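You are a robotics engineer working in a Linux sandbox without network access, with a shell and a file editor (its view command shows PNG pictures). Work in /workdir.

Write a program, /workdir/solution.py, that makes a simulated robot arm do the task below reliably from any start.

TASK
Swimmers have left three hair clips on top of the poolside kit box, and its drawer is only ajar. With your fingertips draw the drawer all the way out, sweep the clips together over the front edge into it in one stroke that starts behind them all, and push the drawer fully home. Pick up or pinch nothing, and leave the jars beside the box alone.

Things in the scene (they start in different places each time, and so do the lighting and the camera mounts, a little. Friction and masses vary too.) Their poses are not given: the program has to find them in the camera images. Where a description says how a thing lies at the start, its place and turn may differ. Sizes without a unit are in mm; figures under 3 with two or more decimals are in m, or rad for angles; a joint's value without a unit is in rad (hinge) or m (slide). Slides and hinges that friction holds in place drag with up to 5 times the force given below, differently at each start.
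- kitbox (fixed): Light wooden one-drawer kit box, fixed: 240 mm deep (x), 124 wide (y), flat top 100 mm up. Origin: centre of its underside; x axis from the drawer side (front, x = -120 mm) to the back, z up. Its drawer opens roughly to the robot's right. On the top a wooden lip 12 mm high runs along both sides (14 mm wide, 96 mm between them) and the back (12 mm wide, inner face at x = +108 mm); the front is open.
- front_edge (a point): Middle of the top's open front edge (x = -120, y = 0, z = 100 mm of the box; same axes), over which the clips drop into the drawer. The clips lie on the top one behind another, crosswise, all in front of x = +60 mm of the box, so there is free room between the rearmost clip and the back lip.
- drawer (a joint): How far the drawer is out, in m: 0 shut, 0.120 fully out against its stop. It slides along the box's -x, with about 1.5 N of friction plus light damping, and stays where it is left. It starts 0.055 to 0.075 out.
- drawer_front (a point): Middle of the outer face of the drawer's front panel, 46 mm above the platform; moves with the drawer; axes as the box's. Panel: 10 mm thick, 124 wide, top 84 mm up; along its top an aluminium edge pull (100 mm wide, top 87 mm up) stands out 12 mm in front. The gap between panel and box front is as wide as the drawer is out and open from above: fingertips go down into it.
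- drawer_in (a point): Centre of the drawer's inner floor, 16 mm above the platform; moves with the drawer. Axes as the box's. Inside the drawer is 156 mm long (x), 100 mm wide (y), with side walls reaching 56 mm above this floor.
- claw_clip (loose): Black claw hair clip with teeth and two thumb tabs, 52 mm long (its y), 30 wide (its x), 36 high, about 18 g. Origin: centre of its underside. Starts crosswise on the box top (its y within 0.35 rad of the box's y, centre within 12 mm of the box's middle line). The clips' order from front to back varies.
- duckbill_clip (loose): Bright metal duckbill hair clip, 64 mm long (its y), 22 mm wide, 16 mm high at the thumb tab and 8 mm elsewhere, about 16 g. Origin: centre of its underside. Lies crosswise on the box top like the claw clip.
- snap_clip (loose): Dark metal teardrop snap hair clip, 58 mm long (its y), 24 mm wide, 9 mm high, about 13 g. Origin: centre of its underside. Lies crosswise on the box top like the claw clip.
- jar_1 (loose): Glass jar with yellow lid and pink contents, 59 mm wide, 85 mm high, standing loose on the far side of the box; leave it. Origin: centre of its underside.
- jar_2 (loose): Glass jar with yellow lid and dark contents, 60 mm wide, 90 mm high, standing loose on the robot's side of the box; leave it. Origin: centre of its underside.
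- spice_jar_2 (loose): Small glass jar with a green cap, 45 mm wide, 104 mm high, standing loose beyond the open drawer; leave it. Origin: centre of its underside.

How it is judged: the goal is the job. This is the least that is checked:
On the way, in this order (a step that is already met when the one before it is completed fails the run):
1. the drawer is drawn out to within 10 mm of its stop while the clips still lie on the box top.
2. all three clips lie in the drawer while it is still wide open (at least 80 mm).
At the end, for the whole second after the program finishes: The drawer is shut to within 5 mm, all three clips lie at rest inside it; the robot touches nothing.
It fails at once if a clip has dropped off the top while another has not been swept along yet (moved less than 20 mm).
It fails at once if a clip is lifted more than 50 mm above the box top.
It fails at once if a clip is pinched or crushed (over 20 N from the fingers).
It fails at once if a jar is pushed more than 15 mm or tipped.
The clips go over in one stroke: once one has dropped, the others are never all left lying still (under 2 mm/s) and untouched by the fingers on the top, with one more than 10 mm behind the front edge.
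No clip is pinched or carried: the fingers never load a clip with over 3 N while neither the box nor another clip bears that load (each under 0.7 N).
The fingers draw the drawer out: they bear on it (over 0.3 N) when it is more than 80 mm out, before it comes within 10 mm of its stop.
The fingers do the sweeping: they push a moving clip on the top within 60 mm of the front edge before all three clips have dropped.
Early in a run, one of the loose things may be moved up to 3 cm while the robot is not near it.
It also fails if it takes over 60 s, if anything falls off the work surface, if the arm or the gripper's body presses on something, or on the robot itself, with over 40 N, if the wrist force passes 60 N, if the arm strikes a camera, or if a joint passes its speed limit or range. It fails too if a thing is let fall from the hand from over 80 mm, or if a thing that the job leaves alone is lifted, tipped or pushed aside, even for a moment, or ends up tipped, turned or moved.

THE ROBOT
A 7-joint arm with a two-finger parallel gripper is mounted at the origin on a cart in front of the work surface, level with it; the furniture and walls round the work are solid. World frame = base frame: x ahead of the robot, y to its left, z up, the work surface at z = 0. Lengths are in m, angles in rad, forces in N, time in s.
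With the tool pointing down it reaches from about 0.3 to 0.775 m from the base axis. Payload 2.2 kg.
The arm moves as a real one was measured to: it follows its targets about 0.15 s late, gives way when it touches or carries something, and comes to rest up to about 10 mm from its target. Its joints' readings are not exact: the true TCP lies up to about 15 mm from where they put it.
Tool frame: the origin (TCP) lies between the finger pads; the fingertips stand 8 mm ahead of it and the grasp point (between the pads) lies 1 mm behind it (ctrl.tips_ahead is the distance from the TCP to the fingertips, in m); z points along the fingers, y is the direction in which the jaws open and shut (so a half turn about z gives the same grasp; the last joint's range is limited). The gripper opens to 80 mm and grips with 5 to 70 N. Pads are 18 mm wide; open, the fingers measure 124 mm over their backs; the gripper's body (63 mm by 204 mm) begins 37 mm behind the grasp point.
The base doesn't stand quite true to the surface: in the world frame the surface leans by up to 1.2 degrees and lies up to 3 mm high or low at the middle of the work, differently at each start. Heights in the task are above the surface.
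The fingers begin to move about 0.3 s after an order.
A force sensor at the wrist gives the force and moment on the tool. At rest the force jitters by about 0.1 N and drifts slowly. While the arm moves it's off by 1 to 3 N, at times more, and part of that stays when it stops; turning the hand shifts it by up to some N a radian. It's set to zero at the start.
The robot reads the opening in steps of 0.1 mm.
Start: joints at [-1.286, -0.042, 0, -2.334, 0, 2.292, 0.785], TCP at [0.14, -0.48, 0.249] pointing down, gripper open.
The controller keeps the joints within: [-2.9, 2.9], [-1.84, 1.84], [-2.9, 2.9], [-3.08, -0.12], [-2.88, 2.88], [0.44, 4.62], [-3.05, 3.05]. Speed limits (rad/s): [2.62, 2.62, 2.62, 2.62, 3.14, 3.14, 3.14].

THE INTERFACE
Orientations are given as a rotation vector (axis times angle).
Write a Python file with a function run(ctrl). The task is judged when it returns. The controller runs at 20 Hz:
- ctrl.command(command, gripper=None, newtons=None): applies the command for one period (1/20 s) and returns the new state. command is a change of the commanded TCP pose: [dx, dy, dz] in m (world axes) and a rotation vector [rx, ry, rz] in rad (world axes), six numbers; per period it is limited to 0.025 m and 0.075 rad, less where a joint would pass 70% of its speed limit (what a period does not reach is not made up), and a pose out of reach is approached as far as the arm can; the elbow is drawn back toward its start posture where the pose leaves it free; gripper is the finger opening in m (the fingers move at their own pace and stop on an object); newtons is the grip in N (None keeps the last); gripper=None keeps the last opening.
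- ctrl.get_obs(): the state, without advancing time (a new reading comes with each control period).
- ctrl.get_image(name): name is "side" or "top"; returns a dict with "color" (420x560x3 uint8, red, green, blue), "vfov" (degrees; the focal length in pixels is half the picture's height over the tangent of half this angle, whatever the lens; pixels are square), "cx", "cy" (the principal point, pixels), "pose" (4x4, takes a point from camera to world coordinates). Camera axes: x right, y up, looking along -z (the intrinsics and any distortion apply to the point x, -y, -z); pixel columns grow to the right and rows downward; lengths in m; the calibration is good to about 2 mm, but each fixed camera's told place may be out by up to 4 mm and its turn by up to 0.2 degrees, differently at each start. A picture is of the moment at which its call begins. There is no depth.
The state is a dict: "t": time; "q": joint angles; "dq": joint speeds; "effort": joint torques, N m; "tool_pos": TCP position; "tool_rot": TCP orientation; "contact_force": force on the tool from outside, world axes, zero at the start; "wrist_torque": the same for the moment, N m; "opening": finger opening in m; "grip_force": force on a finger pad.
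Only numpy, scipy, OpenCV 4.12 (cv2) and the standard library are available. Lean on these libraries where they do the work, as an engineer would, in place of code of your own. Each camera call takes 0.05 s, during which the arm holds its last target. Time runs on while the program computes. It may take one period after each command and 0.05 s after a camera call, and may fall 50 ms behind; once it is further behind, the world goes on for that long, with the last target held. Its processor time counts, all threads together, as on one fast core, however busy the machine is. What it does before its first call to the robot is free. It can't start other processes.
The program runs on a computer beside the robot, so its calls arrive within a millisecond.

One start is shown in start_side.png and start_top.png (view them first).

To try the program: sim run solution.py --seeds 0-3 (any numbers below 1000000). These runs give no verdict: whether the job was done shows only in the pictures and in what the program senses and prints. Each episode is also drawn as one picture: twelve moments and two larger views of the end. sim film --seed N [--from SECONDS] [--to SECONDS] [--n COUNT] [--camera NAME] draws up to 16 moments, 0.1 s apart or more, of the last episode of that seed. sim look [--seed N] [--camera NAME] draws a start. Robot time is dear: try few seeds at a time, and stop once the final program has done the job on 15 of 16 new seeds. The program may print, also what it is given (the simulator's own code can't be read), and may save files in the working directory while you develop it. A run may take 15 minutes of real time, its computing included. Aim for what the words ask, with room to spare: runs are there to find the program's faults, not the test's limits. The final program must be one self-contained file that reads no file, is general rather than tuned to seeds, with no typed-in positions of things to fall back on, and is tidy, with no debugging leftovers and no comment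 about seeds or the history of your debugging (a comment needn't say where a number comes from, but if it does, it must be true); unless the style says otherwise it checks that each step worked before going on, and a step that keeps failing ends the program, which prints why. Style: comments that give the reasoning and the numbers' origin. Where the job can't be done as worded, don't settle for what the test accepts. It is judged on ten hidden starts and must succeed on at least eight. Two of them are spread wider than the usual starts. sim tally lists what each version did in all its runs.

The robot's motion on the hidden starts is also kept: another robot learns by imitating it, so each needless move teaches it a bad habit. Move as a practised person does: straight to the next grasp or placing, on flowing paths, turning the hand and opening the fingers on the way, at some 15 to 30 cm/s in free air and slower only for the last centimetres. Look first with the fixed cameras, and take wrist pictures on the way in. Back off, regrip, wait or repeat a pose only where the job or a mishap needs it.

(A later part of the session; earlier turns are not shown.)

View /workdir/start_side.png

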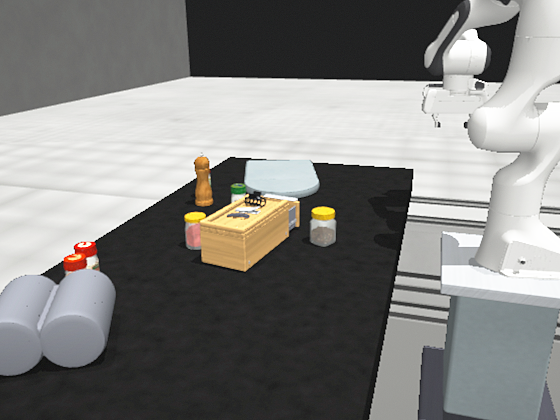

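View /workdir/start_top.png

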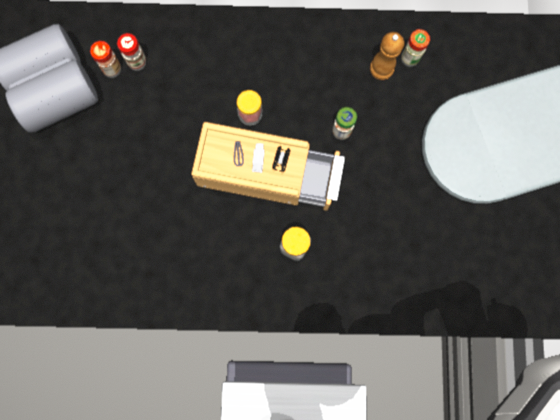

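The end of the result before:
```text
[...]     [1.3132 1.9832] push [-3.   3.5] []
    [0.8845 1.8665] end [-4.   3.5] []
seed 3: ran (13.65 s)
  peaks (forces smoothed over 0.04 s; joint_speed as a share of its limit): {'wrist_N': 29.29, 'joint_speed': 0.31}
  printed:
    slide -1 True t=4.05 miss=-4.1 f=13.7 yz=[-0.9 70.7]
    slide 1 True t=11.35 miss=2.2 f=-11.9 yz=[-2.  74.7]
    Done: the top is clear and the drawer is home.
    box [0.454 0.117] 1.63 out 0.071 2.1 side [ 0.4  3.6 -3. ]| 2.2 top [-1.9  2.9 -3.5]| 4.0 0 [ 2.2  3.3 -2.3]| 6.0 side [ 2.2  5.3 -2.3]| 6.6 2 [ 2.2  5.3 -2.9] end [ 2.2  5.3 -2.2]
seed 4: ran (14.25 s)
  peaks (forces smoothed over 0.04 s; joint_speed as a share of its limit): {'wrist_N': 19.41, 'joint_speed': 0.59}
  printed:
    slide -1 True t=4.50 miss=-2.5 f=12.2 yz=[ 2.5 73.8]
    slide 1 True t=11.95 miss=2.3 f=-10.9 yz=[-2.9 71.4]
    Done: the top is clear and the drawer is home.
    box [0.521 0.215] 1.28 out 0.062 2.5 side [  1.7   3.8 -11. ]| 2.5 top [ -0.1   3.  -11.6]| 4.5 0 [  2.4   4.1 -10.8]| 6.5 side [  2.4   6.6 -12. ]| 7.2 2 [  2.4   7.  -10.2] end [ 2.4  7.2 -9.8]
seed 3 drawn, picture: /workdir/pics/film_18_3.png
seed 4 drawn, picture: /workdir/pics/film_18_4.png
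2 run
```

```bash
cd /workdir; cat > l.py <<'E'
import pickle,sys,numpy as np
np.set_printoptions(precision=1,suppress=True,linewidth=200,floatmode='fixed')
d=pickle.load(open(sys.argv[1],'rb'));p=None
a,b,k=(float(x) for x in sys.argv[2:5])
for i,(t,aim,tips,f,trim,o) in enumerate(d['log']):
    v=0 if p is None else np.linalg.norm(o['tool_pos']-p[1])/(t-p[0]);p=(t,o['tool_pos'])
    if a<=t<=b and i%k==0: print(f"{t:.2f} aim",aim*1e3,'tips',tips*1e3,'f',f,'trim',trim*1e3,f"v {v:.2f} dq {abs(o['dq']).max():.2f}")
E
python3 l.py data/r_454_117.pkl 1.5 20 1; python3 l.py data/r_521_215.pkl 0 20 1 | awk '$NF>0.8'
```

View /workdir/pics/film_18_3.png

```text
1.50 aim [-313.8  130.8  202.8] tips [-345.4  159.4  208.4] f [ 0.2  0.8 -2.0] trim [-2.6  0.5  1.6] v 0.28 dq 0.64
1.55 aim [-303.1  122.0  201.2] tips [-334.9  150.3  207.7] f [-2.1 -0.5 -0.7] trim [-2.7  0.1  1.4] v 0.28 dq 0.65
1.60 aim [-292.4  113.1  199.7] tips [-324.2  141.5  207.1] f [-1.0  0.8  2.3] trim [-2.8 -0.2  1.0] v 0.28 dq 0.65
1.65 aim [-281.7  104.2  198.2] tips [-313.4  132.9  206.3] f [-0.0  1.1  1.0] trim [-2.9 -0.6  0.5] v 0.28 dq 0.66
1.70 aim [-270.9   95.4  196.6] tips [-302.6  124.6  205.1] f [ 0.1 -1.1  2.0] trim [-2.9 -1.0 -0.2] v 0.27 dq 0.67
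1.75 aim [-260.2   86.5  195.1] tips [-291.7  116.7  203.3] f [-1.1 -0.8  1.1] trim [-3.1 -1.5 -1.0] v 0.27 dq 0.68
1.80 aim [-249.5   77.7  193.5] tips [-280.8  108.7  201.2] f [-0.6 -0.1 -0.2] trim [-3.2 -2.3 -1.7] v 0.27 dq 0.70
1.85 aim [-238.8   68.8  192.0] tips [-270.0  100.4  199.2] f [-1.9  0.7  0.2] trim [-3.4 -3.1 -2.3] v 0.28 dq 0.70
1.90 aim [-228.0   59.9  190.4] tips [-259.1   91.7  197.2] f [-1.1  0.1 -2.2] trim [-3.6 -4.1 -2.9] v 0.28 dq 0.70
1.95 aim [-217.3   51.1  188.9] tips [-248.2   82.5  195.4] f [-2.4 -0.5 -0.0] trim [-3.8 -5.2 -3.3] v 0.29 dq 0.70
2.00 aim [-206.6   42.2  187.3] tips [-237.2   72.9  193.7] f [0.8 0.7 1.0] trim [-4.0 -6.1 -3.7] v 0.29 dq 0.69
2.05 aim [-196.2   33.6  184.7] tips [-226.3   63.3  192.1] f [ 0.6  1.9 -0.1] trim [-4.4 -7.0 -4.0] v 0.29 dq 0.73
2.15 aim [-178.3   18.9  175.3] tips [-205.3   48.1  185.7] f [ 1.7 -0.1  1.0] trim [-4.4 -4.6 -6.7] v 0.28 dq 0.72
2.25 aim [-166.0    8.6  160.9] tips [-192.3   33.0  180.1] f [ 0.7 -1.3  1.0] trim [-6.0 -6.6 -6.9] v 0.22 dq 0.68
2.30 aim [-161.8    5.2  152.3] tips [-185.7   26.8  176.4] f [-0.7 -1.4  0.6] trim [-5.0 -8.0 -6.9] v 0.20 dq 0.66
2.35 aim [-158.9    2.8  143.5] tips [-179.3   20.7  171.2] f [ 0.6 -0.8  1.2] trim [-3.5 -9.5 -7.2] v 0.21 dq 0.82
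2.40 aim [-157.1    1.3  134.9] tips [-172.4   14.7  164.0] f [-0.3 -0.1  3.4] trim [ -2.0 -10.9  -7.8] v 0.23 dq 0.84
2.45 aim [-156.0    0.4  126.6] tips [-165.5    9.5  155.1] f [-0.3  0.4  1.5] trim [ -0.8 -12.1  -8.4] v 0.25 dq 0.79
2.50 aim [-155.6    0.1  118.7] tips [-159.5    5.3  145.1] f [-0.1 -0.0 -0.1] trim [ -0.0 -13.0  -9.0] v 0.25 dq 0.77
2.55 aim [-155.5    0.0  111.1] tips [-155.1    2.0  134.8] f [0.8 0.9 0.4] trim [  0.1 -13.5  -9.3] v 0.23 dq 0.74
2.60 aim [-155.5    0.0  103.6] tips [-152.8   -0.4  124.5] f [ 1.2 -0.5 -1.8] trim [ -0.3 -13.6  -9.3] v 0.22 dq 0.69
2.65 aim [-155.5    0.0   96.1] tips [-152.3   -2.1  114.6] f [ 1.6 -1.7 -2.2] trim [ -1.0 -13.5  -8.9] v 0.20 dq 0.63
2.70 aim [-155.5    0.0   88.6] tips [-153.1   -3.1  105.2] f [ 0.7 -1.1 -2.0] trim [ -1.6 -13.0  -8.0] v 0.19 dq 0.56
2.75 aim [-155.5    0.0   81.4] tips [-154.6   -3.6   96.6] f [-0.2 -0.9 -0.5] trim [ -2.1 -12.4  -6.9] v 0.18 dq 0.49
2.80 aim [-156.5    0.0   76.1] tips [-156.2   -3.8   88.8] f [-0.8 -0.4 -1.1] trim [ -2.3 -11.7  -5.5] v 0.16 dq 0.43
2.85 aim [-158.9    0.0   72.6] tips [-157.4   -3.7   81.7] f [-0.6 -1.0 -0.6] trim [ -2.1 -10.9  -4.0] v 0.14 dq 0.36
2.90 aim [-162.9    0.0   70.5] tips [-158.4   -3.5   75.6] f [ 0.2  0.8 -2.1] trim [ -1.7 -10.2  -2.6] v 0.12 dq 0.31
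2.95 aim [-168.4    0.0   70.0] tips [-159.4   -3.2   70.9] f [ 0.1  0.6 -1.7] trim [-1.7 -9.5 -1.5] v 0.10 dq 0.27
3.00 aim [-173.9    0.0   70.0] tips [-161.2   -3.1   67.9] f [ 0.7  0.4 -1.6] trim [-1.7 -8.8 -0.5] v 0.07 dq 0.24
3.05 aim [-179.4    0.0   70.0] tips [-164.3   -3.1   66.7] f [ 0.2  0.5 -1.3] trim [-1.7 -8.2  0.5] v 0.07 dq 0.21
3.10 aim [-184.9    0.0   70.0] tips [-169.0   -3.4   66.9] f [ 0.6  1.9 -1.0] trim [-1.7 -7.6  1.2] v 0.09 dq 0.18
3.15 aim [-190.4    0.0   70.0] tips [-174.5   -4.1   67.4] f [ 0.9  0.7 -0.5] trim [-1.7 -6.9  1.8] v 0.11 dq 0.21
3.20 aim [-195.9    0.0   70.0] tips [-180.7   -4.6   68.0] f [-0.3  0.1 -0.4] trim [-1.7 -6.1  2.4] v 0.12 dq 0.22
3.25 aim [-201.4    0.0   70.0] tips [-185.8   -4.6   68.2] f [ 4.1 -2.1 -3.0] trim [-1.7 -5.1  2.8] v 0.10 dq 0.25
3.30 aim [-206.9    0.0   70.0] tips [-188.8   -4.5   68.2] f [ 6.5 -3.3 -4.5] trim [-1.7 -4.2  3.1] v 0.06 dq 0.21
3.35 aim [-212.4    0.0   70.0] tips [-191.2   -4.3   68.3] f [ 7.2 -3.6 -5.4] trim [-1.7 -3.3  3.5] v 0.05 dq 0.23
3.40 aim [-217.9    0.0   70.0] tips [-194.2   -4.2   68.4] f [ 7.7 -3.6 -5.2] trim [-1.7 -2.5  3.8] v 0.06 dq 0.27
3.45 aim [-223.4    0.0   70.0] tips [-198.4   -4.0   68.6] f [ 8.2 -3.3 -4.8] trim [-1.7 -1.6  4.1] v 0.08 dq 0.30
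3.50 aim [-228.9    0.0   70.0] tips [-203.4   -3.7   68.8] f [ 7.4 -3.9 -4.4] trim [-1.7 -0.8  4.4] v 0.10 dq 0.32
3.55 aim [-233.1    0.0   70.0] tips [-209.1   -3.4   69.1] f [ 8.8 -3.9 -4.1] trim [-1.7 -0.1  4.7] v 0.11 dq 0.32
3.60 aim [-235.6    0.0   70.0] tips [-215.0   -2.9   69.4] f [ 7.3 -4.0 -3.8] trim [-1.7  0.6  4.9] v 0.12 dq 0.32
3.65 aim [-237.6    0.0   70.0] tips [-220.6   -2.4   69.8] f [ 6.1 -5.2 -3.6] trim [-1.7  1.2  5.0] v 0.11 dq 0.29
3.70 aim [-239.6    0.0   70.0] tips [-225.4   -2.0   70.1] f [ 6.3 -5.3 -3.6] trim [-1.7  1.7  5.0] v 0.10 dq 0.24
3.75 aim [-241.6    0.0   70.0] tips [-228.8   -1.6   70.3] f [ 6.4 -4.7 -3.1] trim [-1.7  2.1  5.0] v 0.07 dq 0.19
3.80 aim [-243.6    0.0   70.0] tips [-231.1   -1.4   70.4] f [ 7.0 -5.4 -3.4] trim [-1.7  2.4  4.9] v 0.05 dq 0.15
3.85 aim [-245.6    0.0   70.0] tips [-232.7   -1.2   70.5] f [ 6.6 -4.8 -3.2] trim [-1.7  2.7  4.9] v 0.03 dq 0.13
3.90 aim [-247.6    0.0   70.0] tips [-234.0   -1.1   70.6] f [ 7.2 -5.4 -2.9] trim [-1.7  2.9  4.8] v 0.03 dq 0.12
3.95 aim [-249.6    0.0   70.0] tips [-235.1   -0.9   70.7] f [11.7 -6.4 -1.9] trim [-1.7  3.1  4.6] v 0.02 dq 0.15
4.00 aim [-251.6    0.0   70.0] tips [-235.1   -0.9   70.7] f [11.9 -5.4 -1.6] trim [-1.7  3.3  4.5] v 0.00 dq 0.10
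4.05 aim [-253.6    0.0   70.0] tips [-235.1   -0.9   70.7] f [13.7 -5.2 -1.8] trim [-1.7  3.5  4.4] v 0.00 dq 0.09
4.15 aim [-252.4   -0.0   70.1] tips [-231.1   -0.5   71.9] f [15.5 -4.8  0.1] trim [-1.4  4.0  5.2] v 0.00 dq 0.08
4.20 aim [-249.6   -0.0   70.2] tips [-231.1   -0.5   71.8] f [16.9 -4.6  1.4] trim [-5.5  4.1  4.8] v 0.00 dq 0.06
4.25 aim [-244.6   -0.1   70.4] tips [-231.2   -0.5   71.8] f [18.7 -3.6  2.8] trim [-9.9  4.2  4.4] v 0.00 dq 0.07
4.30 aim [-237.7   -0.2   70.7] tips [-231.2   -0.5   71.8] f [19.1 -2.8  4.9] trim [-14.3   4.3   4.1] v 0.00 dq 0.06
4.35 aim [-230.2   -0.3   71.0] tips [-231.1   -0.5   71.8] f [17.7 -2.1  4.4] trim [-15.0   4.4   3.7] v 0.00 dq 0.05
4.40 aim [-222.8   -0.3   71.3] tips [-231.0   -0.6   71.8] f [14.1 -1.9  4.4] trim [-15.0   4.5   3.4] v 0.00 dq 0.08
4.45 aim [-217.1   -0.4   72.6] tips [-230.7   -0.6   71.8] f [ 9.1 -1.0  3.6] trim [-15.0   4.6   3.1] v 0.00 dq 0.11
4.50 aim [-213.0   -0.4   75.3] tips [-230.5   -0.6   71.7] f [ 4.5 -1.1  2.6] trim [-15.0   4.7   2.9] v 0.00 dq 0.13
4.55 aim [-210.3   -0.4   79.6] tips [-230.3   -0.5   71.7] f [ 1.0 -0.7  0.3] trim [-14.9   4.7   2.8] v 0.01 dq 0.14
4.60 aim [-208.8   -0.4   86.0] tips [-230.0    0.1   71.7] f [-0.3  0.2 -0.4] trim [-13.4   4.8   2.7] v 0.01 dq 0.13
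4.65 aim [-207.4   -0.4   94.6] tips [-229.0    0.5   72.4] f [-0.3  0.4 -0.8] trim [-10.8   4.7   2.8] v 0.02 dq 0.11
4.70 aim [-205.7   -0.3  105.1] tips [-227.2   -0.2   74.6] f [-0.2  0.1 -0.8] trim [-7.6  4.5  3.4] v 0.06 dq 0.18
4.75 aim [-203.7   -0.2  117.5] tips [-224.9   -1.9   79.1] f [-0.3 -0.1 -1.9] trim [-4.2  4.5  4.4] v 0.11 dq 0.30
4.80 aim [-200.6   -0.2  129.7] tips [-222.0   -3.9   86.1] f [-0.4  0.3 -4.2] trim [-1.0  4.8  5.8] v 0.16 dq 0.43
4.85 aim [-196.1   -0.1  139.7] tips [-218.2   -6.0   96.1] f [ 0.7  0.5 -4.2] trim [1.9 5.5 7.5] v 0.22 dq 0.58
4.90 aim [-190.4   -0.1  147.8] tips [-213.3   -8.1  108.7] f [ 0.5  0.5 -2.2] trim [4.4 6.6 9.3] v 0.27 dq 0.71
4.95 aim [-183.5   -0.0  154.3] tips [-207.0   -9.5  123.1] f [-0.1  1.2 -1.0] trim [ 6.3  8.2 11.0] v 0.32 dq 0.79
5.00 aim [-175.2    0.0  159.3] tips [-199.2   -9.7  137.6] f [-1.5 -0.9 -0.0] trim [ 7.6 10.0 12.4] v 0.33 dq 0.81
5.05 aim [-165.2    0.1  162.8] tips [-190.1   -8.4  151.0] f [-1.7 -0.8  0.3] trim [ 8.2 11.9 12.8] v 0.32 dq 0.78
5.10 aim [-153.3    0.1  164.7] tips [-179.8   -5.9  162.0] f [-2.3  0.1  1.3] trim [ 8.2 13.6 12.2] v 0.31 dq 0.70
5.15 aim [-141.0    0.1  165.0] tips [-168.8   -2.4  170.1] f [-0.5 -0.7  2.3] trim [ 7.4 14.8 10.6] v 0.28 dq 0.59
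5.20 aim [-127.5    0.1  165.0] tips [-157.0    1.5  175.0] f [-0.9  0.8  1.5] trim [ 6.2 15.0  8.4] v 0.27 dq 0.45
5.25 aim [-113.5    0.2  165.0] tips [-144.7    5.3  176.8] f [-2.6 -0.4  2.1] trim [ 4.5 14.7  6.0] v 0.26 dq 0.42
5.30 aim [-99.5   0.2 165.0] tips [-132.1    9.0  175.9] f [-0.3 -0.4 -0.4] trim [ 2.8 13.7  3.6] v 0.26 dq 0.48
5.35 aim [-85.5   0.2 165.0] tips [-119.4   12.3  173.3] f [ 0.2 -0.4  1.1] trim [ 1.0 11.9  1.4] v 0.27 dq 0.53
5.40 aim [-71.5   0.3 165.0] tips [-106.9   14.8  170.6] f [0.9 0.2 0.1] trim [-0.6  9.4 -0.3] v 0.26 dq 0.55
5.45 aim [-57.5   0.3 165.0] tips [-94.7  16.1 168.7] f [-0.2  0.1  0.2] trim [-1.9  6.5 -1.4] v 0.25 dq 0.55
5.50 aim [-43.5   0.3 165.0] tips [-82.7  16.2 167.5] f [-0.4  0.6 -0.8] trim [-2.9  3.3 -2.1] v 0.24 dq 0.56
5.55 aim [-29.5   0.4 165.0] tips [-70.5  15.5 166.6] f [-1.0 -0.8 -1.8] trim [-3.4  0.2 -2.6] v 0.24 dq 0.57
5.60 aim [-15.5   0.4 165.0] tips [-58.0  14.0 166.1] f [ 0.0  0.4 -0.2] trim [-3.6 -2.9 -2.9] v 0.25 dq 0.58
5.65 aim [ -1.5   0.4 165.0] tips [-45.0  11.9 165.9] f [-0.1 -0.2  1.2] trim [-3.5 -5.6 -3.1] v 0.26 dq 0.59
5.70 aim [ 12.5   0.5 165.0] tips [-31.4   9.2 166.0] f [1.4 1.2 1.2] trim [-3.2 -7.9 -3.3] v 0.28 dq 0.60
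5.75 aim [ 26.5   0.5 165.0] tips [-17.4   6.2 166.2] f [ 0.6 -0.7  0.9] trim [-2.8 -9.7 -3.5] v 0.29 dq 0.63
5.80 aim [ 39.7   0.5 165.0] tips [ -3.2   3.3 166.3] f [-0.2  0.4 -0.8] trim [ -2.4 -10.9  -3.8] v 0.29 dq 0.66
5.85 aim [ 50.9   0.5 165.0] tips [ 11.2   0.8 166.1] f [-0.2  0.3  0.3] trim [ -2.1 -11.5  -4.0] v 0.29 dq 0.67
5.90 aim [ 60.0   0.6 164.6] tips [ 25.5  -1.2 165.7] f [ 1.4  1.8 -0.0] trim [ -1.8 -11.5  -4.3] v 0.29 dq 0.65
5.95 aim [ 67.0   0.6 162.6] tips [ 39.0  -2.6 165.0] f [ 1.2 -0.6  0.3] trim [ -1.6 -11.2  -4.4] v 0.27 dq 0.60
6.05 aim [ 75.9   0.6 154.5] tips [ 60.4  -1.6 162.6] f [-0.1 -0.7  1.6] trim [-1.6 -8.8 -4.2] v 0.22 dq 0.41
6.10 aim [ 78.2   0.6 147.9] tips [ 66.8  -1.3 160.8] f [-0.6 -1.4  0.4] trim [-1.7 -8.4 -3.8] v 0.13 dq 0.30
6.15 aim [ 79.0   0.6 140.0] tips [ 70.8  -0.6 158.2] f [-1.2 -0.4 -0.2] trim [-1.6 -8.0 -3.5] v 0.10 dq 0.29
6.20 aim [ 79.0   0.6 132.5] tips [ 73.6   0.5 154.1] f [-1.1  0.1  0.6] trim [-1.5 -7.7 -3.4] v 0.10 dq 0.26
6.25 aim [ 79.0   0.6 125.0] tips [ 75.2   1.4 148.6] f [1.0 0.4 0.5] trim [-1.0 -7.7 -3.3] v 0.12 dq 0.30
6.30 aim [ 79.0   0.6 117.5] tips [ 75.8   1.8 141.9] f [0.1 0.2 0.0] trim [-0.4 -7.9 -3.4] v 0.13 dq 0.36
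6.35 aim [ 79.0   0.6 111.0] tips [ 75.7   1.8 134.4] f [ 0.8 -0.5 -1.1] trim [ 0.2 -8.1 -3.8] v 0.15 dq 0.40
6.40 aim [ 79.0   0.6 106.5] tips [ 75.2   1.6 126.2] f [ 0.2 -1.7 -1.9] trim [ 0.9 -8.4 -4.2] v 0.16 dq 0.42
6.45 aim [ 79.0   0.6 103.8] tips [ 74.9   1.6 117.8] f [-1.9 -1.1 -1.0] trim [ 1.6 -8.6 -4.4] v 0.17 dq 0.41
6.50 aim [ 79.0   0.6 101.8] tips [ 74.9   1.5 110.0] f [-1.7  0.0 -1.0] trim [ 2.4 -8.8 -4.5] v 0.16 dq 0.38
6.55 aim [79.0  0.6 99.8] tips [ 75.5   1.3 103.5] f [-1.1  0.0 -2.0] trim [ 3.3 -8.9 -4.3] v 0.13 dq 0.32
6.60 aim [79.0  0.6 97.8] tips [ 76.1   0.6 100.6] f [-5.3 14.0 17.3] trim [ 3.9 -9.1 -3.7] v 0.06 dq 0.13
6.65 aim [ 77.6   0.6 100.0] tips [ 76.9  -0.1 100.6] f [-0.8 -0.7 -0.4] trim [ 3.9 -9.1 -3.0] v 0.02 dq 0.17
6.70 aim [ 75.0   0.6 100.0] tips [ 78.1  -0.7 100.2] f [-7.2  6.4 12.3] trim [ 3.9 -9.0 -3.5] v 0.03 dq 0.16
6.75 aim [ 70.1   0.6 100.0] tips [ 77.9  -0.8 100.0] f [-3.9  7.5 10.3] trim [ 3.9 -8.7 -3.2] v 0.00 dq 0.12
6.80 aim [ 64.6   0.6 100.0] tips [ 77.8  -0.8 100.0] f [-1.1  8.8 10.7] trim [ 3.9 -8.5 -2.7] v 0.00 dq 0.08
6.85 aim [ 59.1   0.6 100.0] tips [ 77.6  -0.9 100.0] f [ 3.1  9.6 10.3] trim [ 3.9 -8.2 -2.2] v 0.00 dq 0.06
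6.90 aim [ 53.6   0.6 100.0] tips [ 77.2  -1.0 100.0] f [5.3 5.1 6.6] trim [ 3.9 -7.9 -1.7] v 0.01 dq 0.07
6.95 aim [ 48.1   0.6 100.0] tips [ 75.3  -1.9 100.0] f [6.4 3.0 5.6] trim [ 3.9 -7.5 -1.4] v 0.04 dq 0.13
7.00 aim [ 42.6   0.6 100.0] tips [ 71.3  -3.6 100.0] f [5.5 1.5 6.0] trim [ 3.9 -7.0 -1.2] v 0.09 dq 0.19
7.05 aim [ 37.1   0.6 100.0] tips [ 65.9  -5.6 100.0] f [5.4 0.8 6.4] trim [ 3.9 -6.2 -1.0] v 0.12 dq 0.23
7.10 aim [ 31.6   0.6 100.0] tips [ 59.9  -7.4 100.0] f [ 5.8 -0.2  6.0] trim [ 3.9 -4.9 -0.7] v 0.13 dq 0.25
7.15 aim [ 26.1   0.6 100.0] tips [ 53.9  -8.5 100.0] f [ 5.2 -1.1  4.5] trim [ 3.9 -3.3 -0.4] v 0.12 dq 0.27
7.20 aim [ 20.6   0.6 100.0] tips [ 48.1  -9.0 100.0] f [ 4.5 -0.5  5.2] trim [ 3.9 -1.5 -0.3] v 0.12 dq 0.27
7.25 aim [ 15.1   0.6 100.0] tips [ 42.3  -8.8 100.0] f [ 4.8 -1.6  5.1] trim [ 3.9  0.4 -0.1] v 0.12 dq 0.27
7.30 aim [  9.6   0.6 100.0] tips [ 36.5  -8.1 100.0] f [ 4.0 -1.8  4.6] trim [3.9 2.3 0.0] v 0.12 dq 0.27
7.35 aim [  4.1   0.6 100.0] tips [ 30.7  -7.0 100.0] f [ 4.2 -1.5  5.0] trim [3.9 4.0 0.2] v 0.12 dq 0.27
7.40 aim [ -1.4   0.6 100.0] tips [ 24.9  -5.5 100.0] f [ 3.8 -1.6  3.9] trim [3.9 5.6 0.3] v 0.12 dq 0.27
7.45 aim [ -6.9   0.6 100.0] tips [18.9 -3.8 99.9] f [ 3.8 -2.0  4.6] trim [3.9 6.8 0.4] v 0.12 dq 0.27
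7.50 aim [-12.4   0.6 100.0] tips [ 13.0  -2.0 100.0] f [ 3.2 -3.0  4.2] trim [3.9 7.7 0.5] v 0.12 dq 0.28
7.55 aim [-17.9   0.6 100.0] tips [ 7.0 -0.1 99.9] f [ 2.6 -2.1  3.0] trim [3.9 8.2 0.6] v 0.12 dq 0.27
7.60 aim [-23.4   0.6 100.0] tips [  1.1   1.5 100.0] f [ 2.5 -1.2  4.0] trim [3.9 8.3 0.6] v 0.12 dq 0.28
7.65 aim [-28.9   0.6 100.0] tips [ -4.7   3.0 100.0] f [ 2.2 -0.5  3.6] trim [3.9 8.2 0.6] v 0.12 dq 0.28
7.70 aim [-34.4   0.6 100.0] tips [-10.5   4.1 100.0] f [ 2.0 -0.8  3.0] trim [3.9 7.7 0.6] v 0.12 dq 0.27
7.75 aim [-39.9   0.6 100.0] tips [-16.2   4.8 100.0] f [ 2.6 -0.2  3.1] trim [3.9 7.0 0.5] v 0.11 dq 0.27
7.80 aim [-45.4   0.6 100.0] tips [-21.8   5.3 100.0] f [0.9 0.4 3.8] trim [3.9 6.1 0.4] v 0.11 dq 0.27
7.85 aim [-50.9   0.6 100.0] tips [-27.4   5.3 100.0] f [1.2 0.4 3.7] trim [3.9 5.2 0.4] v 0.11 dq 0.27
7.90 aim [-56.4   0.6 100.0] tips [-32.8   5.1 100.0] f [2.3 0.9 4.9] trim [3.9 4.3 0.4] v 0.11 dq 0.27
7.95 aim [-61.9   0.6 100.0] tips [-38.3   4.6 100.0] f [3.1 0.5 4.3] trim [3.9 3.4 0.5] v 0.11 dq 0.27
8.00 aim [-67.4   0.6 100.0] tips [-43.7   4.0 100.0] f [3.0 0.5 4.0] trim [3.9 2.6 0.5] v 0.11 dq 0.27
8.05 aim [-72.9   0.6 100.0] tips [-49.1   3.5 100.0] f [ 2.5 -0.3  3.9] trim [4.0 1.9 0.6] v 0.11 dq 0.27
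8.10 aim [-78.4   0.6 100.0] tips [-54.5   3.0 100.0] f [ 2.9 -0.4  3.8] trim [4.0 1.3 0.6] v 0.11 dq 0.27
8.15 aim [-83.9   0.6 100.0] tips [-60.1   2.5 100.0] f [ 2.6 -0.1  4.0] trim [4.0 0.9 0.5] v 0.11 dq 0.27
8.20 aim [-89.4   0.6 100.0] tips [-65.7   2.2 100.0] f [2.1 0.9 3.2] trim [4.0 0.5 0.5] v 0.11 dq 0.27
8.25 aim [-94.9   0.6 100.0] tips [-71.4   1.9 100.0] f [3.3 0.4 3.2] trim [4.0 0.2 0.5] v 0.11 dq 0.27
8.30 aim [-100.4    0.6  100.0] tips [-77.0   1.7 100.0] f [3.0 0.5 4.6] trim [ 4.0 -0.1  0.4] v 0.11 dq 0.27
8.35 aim [-105.9    0.6  100.0] tips [-82.7   1.5 100.0] f [ 2.2 -1.1  3.6] trim [ 4.0 -0.3  0.5] v 0.11 dq 0.27
8.40 aim [-111.4    0.6  100.0] tips [-88.4   1.5 100.0] f [0.9 0.2 3.6] trim [ 4.0 -0.5  0.4] v 0.11 dq 0.27
8.45 aim [-116.9    0.6  100.0] tips [-94.1   1.5 100.0] f [ 1.7 -0.8  2.9] trim [ 4.0 -0.7  0.4] v 0.11 dq 0.26
8.50 aim [-122.4    0.6  100.0] tips [-99.8   1.6 100.0] f [ 1.5 -1.0  2.8] trim [ 4.0 -0.8  0.3] v 0.11 dq 0.26
8.55 aim [-127.9    0.6  100.0] tips [-105.6    1.7  100.0] f [ 1.0 -1.5  1.5] trim [ 4.0 -1.0  0.1] v 0.12 dq 0.26
8.60 aim [-133.4    0.6  100.0] tips [-111.5    2.0  100.0] f [ 0.9 -1.0  1.8] trim [ 4.0 -1.2 -0.2] v 0.12 dq 0.26
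8.65 aim [-138.9    0.6  100.0] tips [-117.6    2.3  100.0] f [ 0.8 -1.1  1.2] trim [ 4.0 -1.5 -0.2] v 0.12 dq 0.26
8.70 aim [-144.4    0.6  100.0] tips [-123.8    2.7  100.0] f [-0.8 -0.7 -0.6] trim [ 4.0 -1.9 -0.2] v 0.12 dq 0.26
8.75 aim [-150.7    0.6  101.6] tips [-130.2    3.3  100.0] f [-0.9 -0.4 -1.3] trim [ 3.1 -2.3 -0.2] v 0.13 dq 0.26
8.80 aim [-158.0    0.6  103.4] tips [-136.4    3.6  100.1] f [-1.0  0.2 -0.9] trim [ 2.5 -2.8 -0.1] v 0.13 dq 0.27
8.85 aim [-165.3    0.6  105.2] tips [-142.7    3.5  100.6] f [-0.7  0.2 -1.1] trim [ 2.0 -3.4 -0.2] v 0.13 dq 0.29
8.90 aim [-173.0    0.6  106.9] tips [-149.4    2.8  101.6] f [-1.8 -0.9 -1.7] trim [ 1.6 -4.0 -0.3] v 0.14 dq 0.32
8.95 aim [-182.2    0.6  108.5] tips [-156.7    1.7  102.9] f [-1.0 -1.1 -0.7] trim [ 1.4 -4.4 -0.3] v 0.15 dq 0.34
9.00 aim [-193.2    0.5  109.6] tips [-164.7    0.3  104.6] f [-1.7 -1.7 -0.9] trim [ 1.1 -4.7 -0.2] v 0.16 dq 0.36
9.05 aim [-206.3    0.5  110.0] tips [-173.4   -0.9  106.3] f [ 0.8 -1.6 -1.4] trim [ 1.0 -4.6 -0.1] v 0.18 dq 0.40
9.10 aim [-220.3    0.4  110.0] tips [-183.2   -1.8  108.1] f [ 0.2 -2.7 -1.1] trim [ 1.1 -4.3  0.0] v 0.20 dq 0.45
9.15 aim [-234.3    0.3  110.0] tips [-194.5   -2.2  110.0] f [-0.4 -2.6 -0.6] trim [ 1.3 -3.8  0.1] v 0.23 dq 0.52
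9.20 aim [-247.9    0.2  110.0] tips [-207.4   -1.9  111.6] f [-0.2 -1.3  0.1] trim [ 1.6 -3.3  0.0] v 0.26 dq 0.57
9.25 aim [-259.8    0.2  110.0] tips [-221.5   -1.0  112.9] f [-0.3 -0.4  0.3] trim [ 1.8 -2.8 -0.3] v 0.28 dq 0.61
9.30 aim [-269.6    0.1  110.0] tips [-235.9    0.1  113.7] f [-2.9 -0.1  1.0] trim [ 2.0 -2.5 -0.9] v 0.29 dq 0.61
9.35 aim [-277.4    0.1  109.4] tips [-249.9    1.4  114.0] f [-2.1  0.1  0.1] trim [ 2.4 -2.5 -1.6] v 0.28 dq 0.56
9.40 aim [-283.1    0.0  107.2] tips [-262.3    2.4  113.8] f [-2.7  0.3  0.5] trim [ 2.7 -2.7 -2.4] v 0.25 dq 0.49
9.45 aim [-287.1    0.0  103.7] tips [-272.3    3.1  112.9] f [-3.4  0.6  0.7] trim [ 3.2 -3.1 -3.1] v 0.20 dq 0.39
9.50 aim [-289.8    0.0   98.6] tips [-279.5    3.3  111.2] f [-4.1 -1.0  1.2] trim [ 3.8 -3.7 -3.7] v 0.15 dq 0.29
9.55 aim [-291.0    0.0   91.5] tips [-284.0    3.4  108.3] f [-3.1 -0.4  0.8] trim [ 4.2 -4.4 -4.1] v 0.11 dq 0.24
9.60 aim [-291.0    0.0   84.0] tips [-286.2    3.6  104.2] f [-2.5 -0.4  0.9] trim [ 4.4 -5.0 -4.3] v 0.09 dq 0.28
9.65 aim [-290.6    0.0   77.9] tips [-286.7    4.0   98.8] f [-2.0 -0.0  0.3] trim [ 4.2 -5.7 -4.4] v 0.11 dq 0.32
9.70 aim [-288.7    0.0   73.8] tips [-286.1    4.4   92.3] f [-2.0 -0.3 -0.2] trim [ 3.6 -6.5 -4.5] v 0.13 dq 0.37
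9.80 aim [-280.2    0.0   70.0] tips [-284.2    3.7   78.4] f [-0.6  0.1 -0.7] trim [ 3.6 -7.4 -4.7] v 0.14 dq 0.36
9.85 aim [-274.7    0.0   70.0] tips [-283.2    2.7   72.6] f [-2.8 -0.9 -0.9] trim [ 3.6 -8.1 -4.8] v 0.12 dq 0.29
9.90 aim [-269.2    0.0   70.0] tips [-281.2    1.6   68.1] f [-2.8 -0.7 -0.6] trim [ 3.6 -8.7 -4.6] v 0.10 dq 0.20
9.95 aim [-263.7    0.0   70.0] tips [-277.4    0.2   65.0] f [-2.3 -0.6 -1.3] trim [ 3.6 -9.0 -3.8] v 0.10 dq 0.13
10.00 aim [-258.2    0.0   70.0] tips [-272.4   -1.5   63.5] f [-1.9 -0.1 -2.6] trim [ 3.6 -9.0 -2.8] v 0.11 dq 0.12
10.05 aim [-252.7    0.0   70.0] tips [-267.9   -3.0   63.2] f [-7.6  4.8  0.8] trim [ 3.6 -8.7 -1.5] v 0.10 dq 0.13
10.10 aim [-247.2    0.0   70.0] tips [-265.3   -3.6   63.0] f [-7.7  4.7  1.2] trim [ 3.6 -8.1 -0.1] v 0.05 dq 0.13
10.15 aim [-241.7    0.0   70.0] tips [-262.9   -3.8   63.0] f [-8.7  5.2  0.5] trim [ 3.6 -7.4  1.3] v 0.05 dq 0.12
10.20 aim [-236.2    0.0   70.0] tips [-259.9   -3.8   63.1] f [-9.1  3.2 -2.3] trim [ 3.6 -6.7  2.7] v 0.06 dq 0.14
10.25 aim [-230.7    0.0   70.0] tips [-255.7   -3.8   63.1] f [-9.9  3.0 -2.2] trim [ 3.6 -5.9  4.0] v 0.08 dq 0.18
10.30 aim [-225.2    0.0   70.0] tips [-250.3   -3.8   63.2] f [-10.1   2.3  -4.1] trim [ 3.6 -5.1  5.4] v 0.11 dq 0.21
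10.35 aim [-219.7    0.0   70.0] tips [-244.0   -3.8   63.3] f [-8.8  1.8 -6.2] trim [ 3.6 -4.4  6.8] v 0.12 dq 0.24
10.40 aim [-214.2    0.0   70.0] tips [-237.4   -3.8   63.4] f [-7.9  0.4 -7.9] trim [ 3.6 -3.6  8.1] v 0.13 dq 0.25
10.45 aim [-208.7    0.0   70.0] tips [-230.9   -3.9   63.7] f [-8.5  1.1 -8.0] trim [ 3.6 -2.8  9.4] v 0.13 dq 0.24
10.50 aim [-203.2    0.0   70.0] tips [-224.7   -4.0   64.3] f [-8.1  1.0 -6.6] trim [ 3.6 -2.1 10.7] v 0.12 dq 0.23
10.55 aim [-197.7    0.0   70.0] tips [-218.9   -4.0   65.3] f [-7.8 -0.6 -6.9] trim [ 3.6 -1.3 11.8] v 0.12 dq 0.22
10.60 aim [-192.2    0.0   70.0] tips [-213.3   -3.9   66.6] f [-8.9 -1.0 -7.3] trim [ 3.6 -0.5 12.8] v 0.11 dq 0.21
10.65 aim [-186.7    0.0   70.0] tips [-208.0   -3.8   68.2] f [-8.5 -0.2 -8.4] trim [ 3.6  0.3 13.4] v 0.11 dq 0.21
10.70 aim [-181.2    0.0   70.0] tips [-202.6   -3.5   69.8] f [-8.6 -2.3 -7.4] trim [ 3.6  1.1 13.8] v 0.11 dq 0.20
10.75 aim [-175.7    0.0   70.0] tips [-197.2   -3.2   71.3] f [-7.7 -2.7 -7.9] trim [ 3.6  1.8 13.8] v 0.11 dq 0.20
10.80 aim [-170.2    0.0   70.0] tips [-191.7   -2.9   72.6] f [-8.1 -2.1 -6.9] trim [ 3.6  2.4 13.6] v 0.11 dq 0.21
10.85 aim [-164.7    0.0   70.0] tips [-186.1   -2.5   73.5] f [-7.8 -3.9 -7.3] trim [ 3.6  3.0 13.1] v 0.11 dq 0.22
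10.90 aim [-159.2    0.0   70.0] tips [-180.4   -2.2   74.2] f [-8.9 -3.0 -6.6] trim [ 3.6  3.5 12.4] v 0.11 dq 0.23
10.95 aim [-153.7    0.0   70.0] tips [-174.8   -2.1   74.5] f [-8.2 -4.5 -6.2] trim [ 3.6  3.9 11.5] v 0.11 dq 0.24
11.00 aim [-149.3    0.0   70.0] tips [-169.2   -2.1   74.5] f [-8.8 -5.5 -5.1] trim [ 3.6  4.4 10.6] v 0.11 dq 0.25
11.05 aim [-146.7    0.0   70.0] tips [-163.6   -2.1   74.5] f [-8.1 -4.2 -3.0] trim [3.6 4.8 9.7] v 0.11 dq 0.25
11.10 aim [-144.7    0.0   70.0] tips [-158.4   -2.1   74.6] f [-7.7 -5.0 -2.9] trim [3.6 5.2 8.8] v 0.10 dq 0.22
11.15 aim [-142.7    0.0   70.0] tips [-154.0   -2.1   74.6] f [-7.7 -5.3 -2.5] trim [3.6 5.6 7.9] v 0.09 dq 0.18
11.20 aim [-140.7    0.0   70.0] tips [-150.7   -2.1   74.6] f [-6.5 -5.5 -0.9] trim [3.6 6.1 7.0] v 0.07 dq 0.13
11.25 aim [-138.7    0.0   70.0] tips [-148.7   -2.2   74.6] f [-20.8  -4.4  -1.4] trim [3.6 6.5 6.1] v 0.04 dq 0.10
11.30 aim [-136.7    0.0   70.0] tips [-148.8   -2.0   74.7] f [-11.3  -4.7  -0.2] trim [3.6 6.9 5.1] v 0.00 dq 0.05
11.35 aim [-134.7    0.0   70.0] tips [-148.8   -2.0   74.7] f [-11.9  -5.4   2.0] trim [3.6 7.3 4.2] v 0.00 dq 0.06
11.40 aim [-135.7   -0.1   70.1] tips [-148.7   -2.0   74.7] f [-13.7  -5.9   1.4] trim [5.2 7.7 3.3] v 0.00 dq 0.05
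11.45 aim [-138.6   -0.2   70.5] tips [-148.6   -2.0   74.7] f [-14.5  -5.2   3.6] trim [7.2 8.1 2.3] v 0.00 dq 0.05
11.50 aim [-143.6   -0.5   71.2] tips [-148.6   -2.0   74.7] f [-14.8  -5.7   3.4] trim [9.6 8.5 1.4] v 0.00 dq 0.05
11.55 aim [-150.4   -0.9   72.2] tips [-148.6   -2.0   74.7] f [-14.8  -5.7   4.0] trim [12.4  8.9  0.4] v 0.00 dq 0.03
11.60 aim [-157.7   -1.3   73.2] tips [-148.7   -2.0   74.8] f [-12.3  -5.8   4.0] trim [15.0  9.3 -0.5] v 0.00 dq 0.02
11.65 aim [-163.3   -1.7   75.1] tips [-148.9   -2.0   74.8] f [-8.7 -5.9  4.1] trim [15.0  9.6 -1.3] v 0.00 dq 0.00
11.70 aim [-167.3   -1.9   78.4] tips [-149.1   -1.6   74.6] f [-4.8 -4.4  1.6] trim [15.0  9.9 -2.0] v 0.01 dq 0.03
11.75 aim [-169.9   -2.0   83.2] tips [-149.3    0.1   73.7] f [-1.4 -1.8 -0.9] trim [14.7 10.1 -2.5] v 0.04 dq 0.09
11.80 aim [-171.3   -2.0   90.1] tips [-149.7    2.7   72.2] f [-0.3  0.5 -1.8] trim [13.0  9.8 -2.6] v 0.06 dq 0.09
11.85 aim [-172.6   -2.0   97.5] tips [-151.0    4.4   71.7] f [-0.3 -0.1 -2.7] trim [10.3  8.9 -2.0] v 0.04 dq 0.05
11.90 aim [-173.8   -2.0  104.9] tips [-153.4    4.0   73.4] f [-0.5 -1.1 -1.5] trim [ 7.0  7.7 -0.7] v 0.06 dq 0.12
11.95 aim [-175.0   -2.0  112.3] tips [-156.9    2.5   77.6] f [ 0.5 -1.5 -2.7] trim [3.7 6.5 1.3] v 0.11 dq 0.24
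12.00 aim [-176.3   -2.0  119.7] tips [-161.4    0.9   84.1] f [ 0.2 -1.0 -2.9] trim [0.8 5.6 3.8] v 0.16 dq 0.35
12.05 aim [-177.4   -2.0  126.3] tips [-166.4   -0.9   92.8] f [-1.5 -0.5 -2.5] trim [-1.4  5.0  6.4] v 0.20 dq 0.44
12.10 aim [-178.2   -2.0  131.1] tips [-171.7   -2.7  103.3] f [-1.8 -0.3 -0.5] trim [-2.9  4.8  8.8] v 0.24 dq 0.54
12.15 aim [-178.6   -2.0  133.4] tips [-176.6   -4.1  114.6] f [-2.1 -1.0  0.1] trim [-3.5  4.9 10.6] v 0.25 dq 0.58
12.20 aim [-178.8   -2.0  134.7] tips [-180.5   -4.8  125.7] f [-2.6 -0.5  0.9] trim [-3.5  5.3 11.7] v 0.23 dq 0.54
12.25 aim [-178.8   -2.0  134.7] tips [-183.0   -4.5  135.1] f [-1.8 -0.6  2.7] trim [-2.9  5.9 11.8] v 0.20 dq 0.43
12.30 aim [-178.8   -2.0  134.7] tips [-183.9   -3.6  142.2] f [-1.6  0.3  2.1] trim [-1.9  6.4 11.0] v 0.14 dq 0.33
12.35 aim [-178.8   -2.0  134.7] tips [-183.8   -2.6  146.4] f [-0.7 -1.1  1.2] trim [-0.8  6.7  9.2] v 0.09 dq 0.18
0.55 aim [-700.7  142.7  233.4] tips [-745.3  149.3  230.6] f [-1.8  1.7 -1.8] trim [2.8 0.7 2.8] v 0.23 dq 0.84
0.60 aim [-687.3  139.2  232.1] tips [-732.6  144.6  229.1] f [-1.5 -0.1 -0.1] trim [3.8 1.4 4.1] v 0.27 dq 0.98
0.65 aim [-673.8  135.7  230.8] tips [-718.3  139.8  228.4] f [-1.4 -0.6 -0.1] trim [4.8 2.4 5.5] v 0.30 dq 1.09
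0.70 aim [-660.3  132.2  229.5] tips [-703.0  135.3  228.4] f [-1.1  0.5 -0.2] trim [5.6 3.7 6.7] v 0.32 dq 1.15
0.75 aim [-646.8  128.7  228.1] tips [-687.4  131.6  228.9] f [ 0.4  1.3 -0.5] trim [6.1 5.2 7.7] v 0.32 dq 1.18
0.80 aim [-633.3  125.2  226.8] tips [-672.0  128.8  229.7] f [ 0.4 -2.0  2.3] trim [6.1 6.7 8.4] v 0.31 dq 1.18
0.85 aim [-619.8  121.7  225.5] tips [-656.9  126.8  230.5] f [ 1.9  0.0 -0.2] trim [5.7 8.1 8.6] v 0.30 dq 1.17
0.90 aim [-606.3  118.2  224.2] tips [-642.3  125.4  230.9] f [ 2.5 -1.9 -0.3] trim [5.1 9.2 8.4] v 0.29 dq 1.16
0.95 aim [-592.8  114.7  222.9] tips [-628.2  124.5  230.9] f [ 0.5 -0.6 -1.8] trim [4.2 9.8 7.8] v 0.28 dq 1.13
1.00 aim [-579.3  111.2  221.6] tips [-614.4  123.5  230.3] f [-0.2  0.2 -1.6] trim [ 3.2 10.0  7.0] v 0.28 dq 1.07
1.05 aim [-565.8  107.7  220.3] tips [-600.9  122.4  229.2] f [2.4 0.5 1.1] trim [2.1 9.6 6.1] v 0.27 dq 1.01
1.10 aim [-552.3  104.2  219.0] tips [-587.8  120.7  227.7] f [ 1.3 -0.3  1.7] trim [1.0 8.7 5.1] v 0.27 dq 0.95
1.15 aim [-538.9  100.7  217.7] tips [-575.0  118.1  225.8] f [1.0 0.8 1.4] trim [-0.0  7.6  4.1] v 0.26 dq 0.89
1.20 aim [-525.4   97.2  216.4] tips [-562.3  114.9  223.6] f [-0.1  0.8 -0.9] trim [-0.9  6.2  3.3] v 0.27 dq 0.85
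1.25 aim [-511.9   93.7  215.0] tips [-549.7  111.1  221.3] f [ 0.6 -0.1 -0.5] trim [-1.6  4.7  2.6] v 0.27 dq 0.82
2.25 aim [-242.0   23.6  188.8] tips [-282.8   39.3  197.0] f [-1.0  0.6  0.2] trim [ 0.3 -8.5 -4.7] v 0.29 dq 0.82
2.30 aim [-228.5   20.1  187.5] tips [-269.3   34.8  195.2] f [ 1.3  0.3 -0.3] trim [ 0.3 -9.6 -5.5] v 0.29 dq 0.87
2.35 aim [-215.1   16.6  186.1] tips [-256.0   30.2  193.2] f [ 0.7 -1.2 -0.5] trim [  0.4 -10.4  -6.2] v 0.28 dq 0.90
2.40 aim [-201.9   13.2  183.8] tips [-242.7   25.5  191.1] f [ 0.1 -0.5 -1.8] trim [  0.5 -11.0  -6.8] v 0.28 dq 0.92
2.50 aim [-179.6    7.4  174.7] tips [-215.1   20.6  175.5] f [ 0.7 -1.3 -0.1] trim [  2.0  -8.1 -15.0] v 0.28 dq 0.85
2.70 aim [-155.2    1.1  143.3] tips [-178.9    6.7  162.2] f [-0.8 -1.1  0.4] trim [  3.9 -10.5  -9.6] v 0.20 dq 0.87
2.75 aim [-153.0    0.5  134.7] tips [-169.8    4.3  156.6] f [0.5 0.3 1.5] trim [  5.3 -10.8  -8.5] v 0.22 dq 0.84
6.15 aim [ 11.4   4.1 165.0] tips [-33.7   6.6 164.2] f [ 1.0 -0.1 -1.3] trim [  1.8 -12.9 -10.4] v 0.30 dq 1.10
6.20 aim [ 25.4   4.3 165.0] tips [-20.6   2.2 161.4] f [ 1.7 -0.0  0.8] trim [  2.4 -13.6 -10.2] v 0.28 dq 1.36
6.25 aim [ 38.7   4.6 165.0] tips [ -7.8  -1.4 158.6] f [-0.3  0.2 -0.4] trim [  3.1 -13.3  -9.5] v 0.27 dq 1.51
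6.30 aim [ 50.0   4.8 165.0] tips [  5.6  -3.7 156.1] f [-0.9 -0.0 -0.2] trim [  4.2 -12.3  -8.2] v 0.28 dq 1.55
6.35 aim [ 59.3   5.0 164.7] tips [ 19.7  -4.6 154.4] f [-1.0  1.2 -1.0] trim [  5.3 -10.7  -6.4] v 0.29 dq 1.53
6.40 aim [ 66.5   5.2 162.9] tips [ 34.1  -4.2 153.8] f [ 0.3 -1.8 -0.4] trim [ 6.5 -8.9 -4.3] v 0.29 dq 1.44
6.50 aim [ 75.6   5.3 155.0] tips [ 59.9   1.9 154.0] f [3.2 1.3 0.6] trim [ 6.9 -5.5 -3.1] v 0.26 dq 1.10
6.55 aim [ 78.1   5.4 148.6] tips [ 69.0   4.0 154.9] f [ 0.8 -1.0  2.0] trim [ 6.8 -4.9 -0.9] v 0.19 dq 0.81
```

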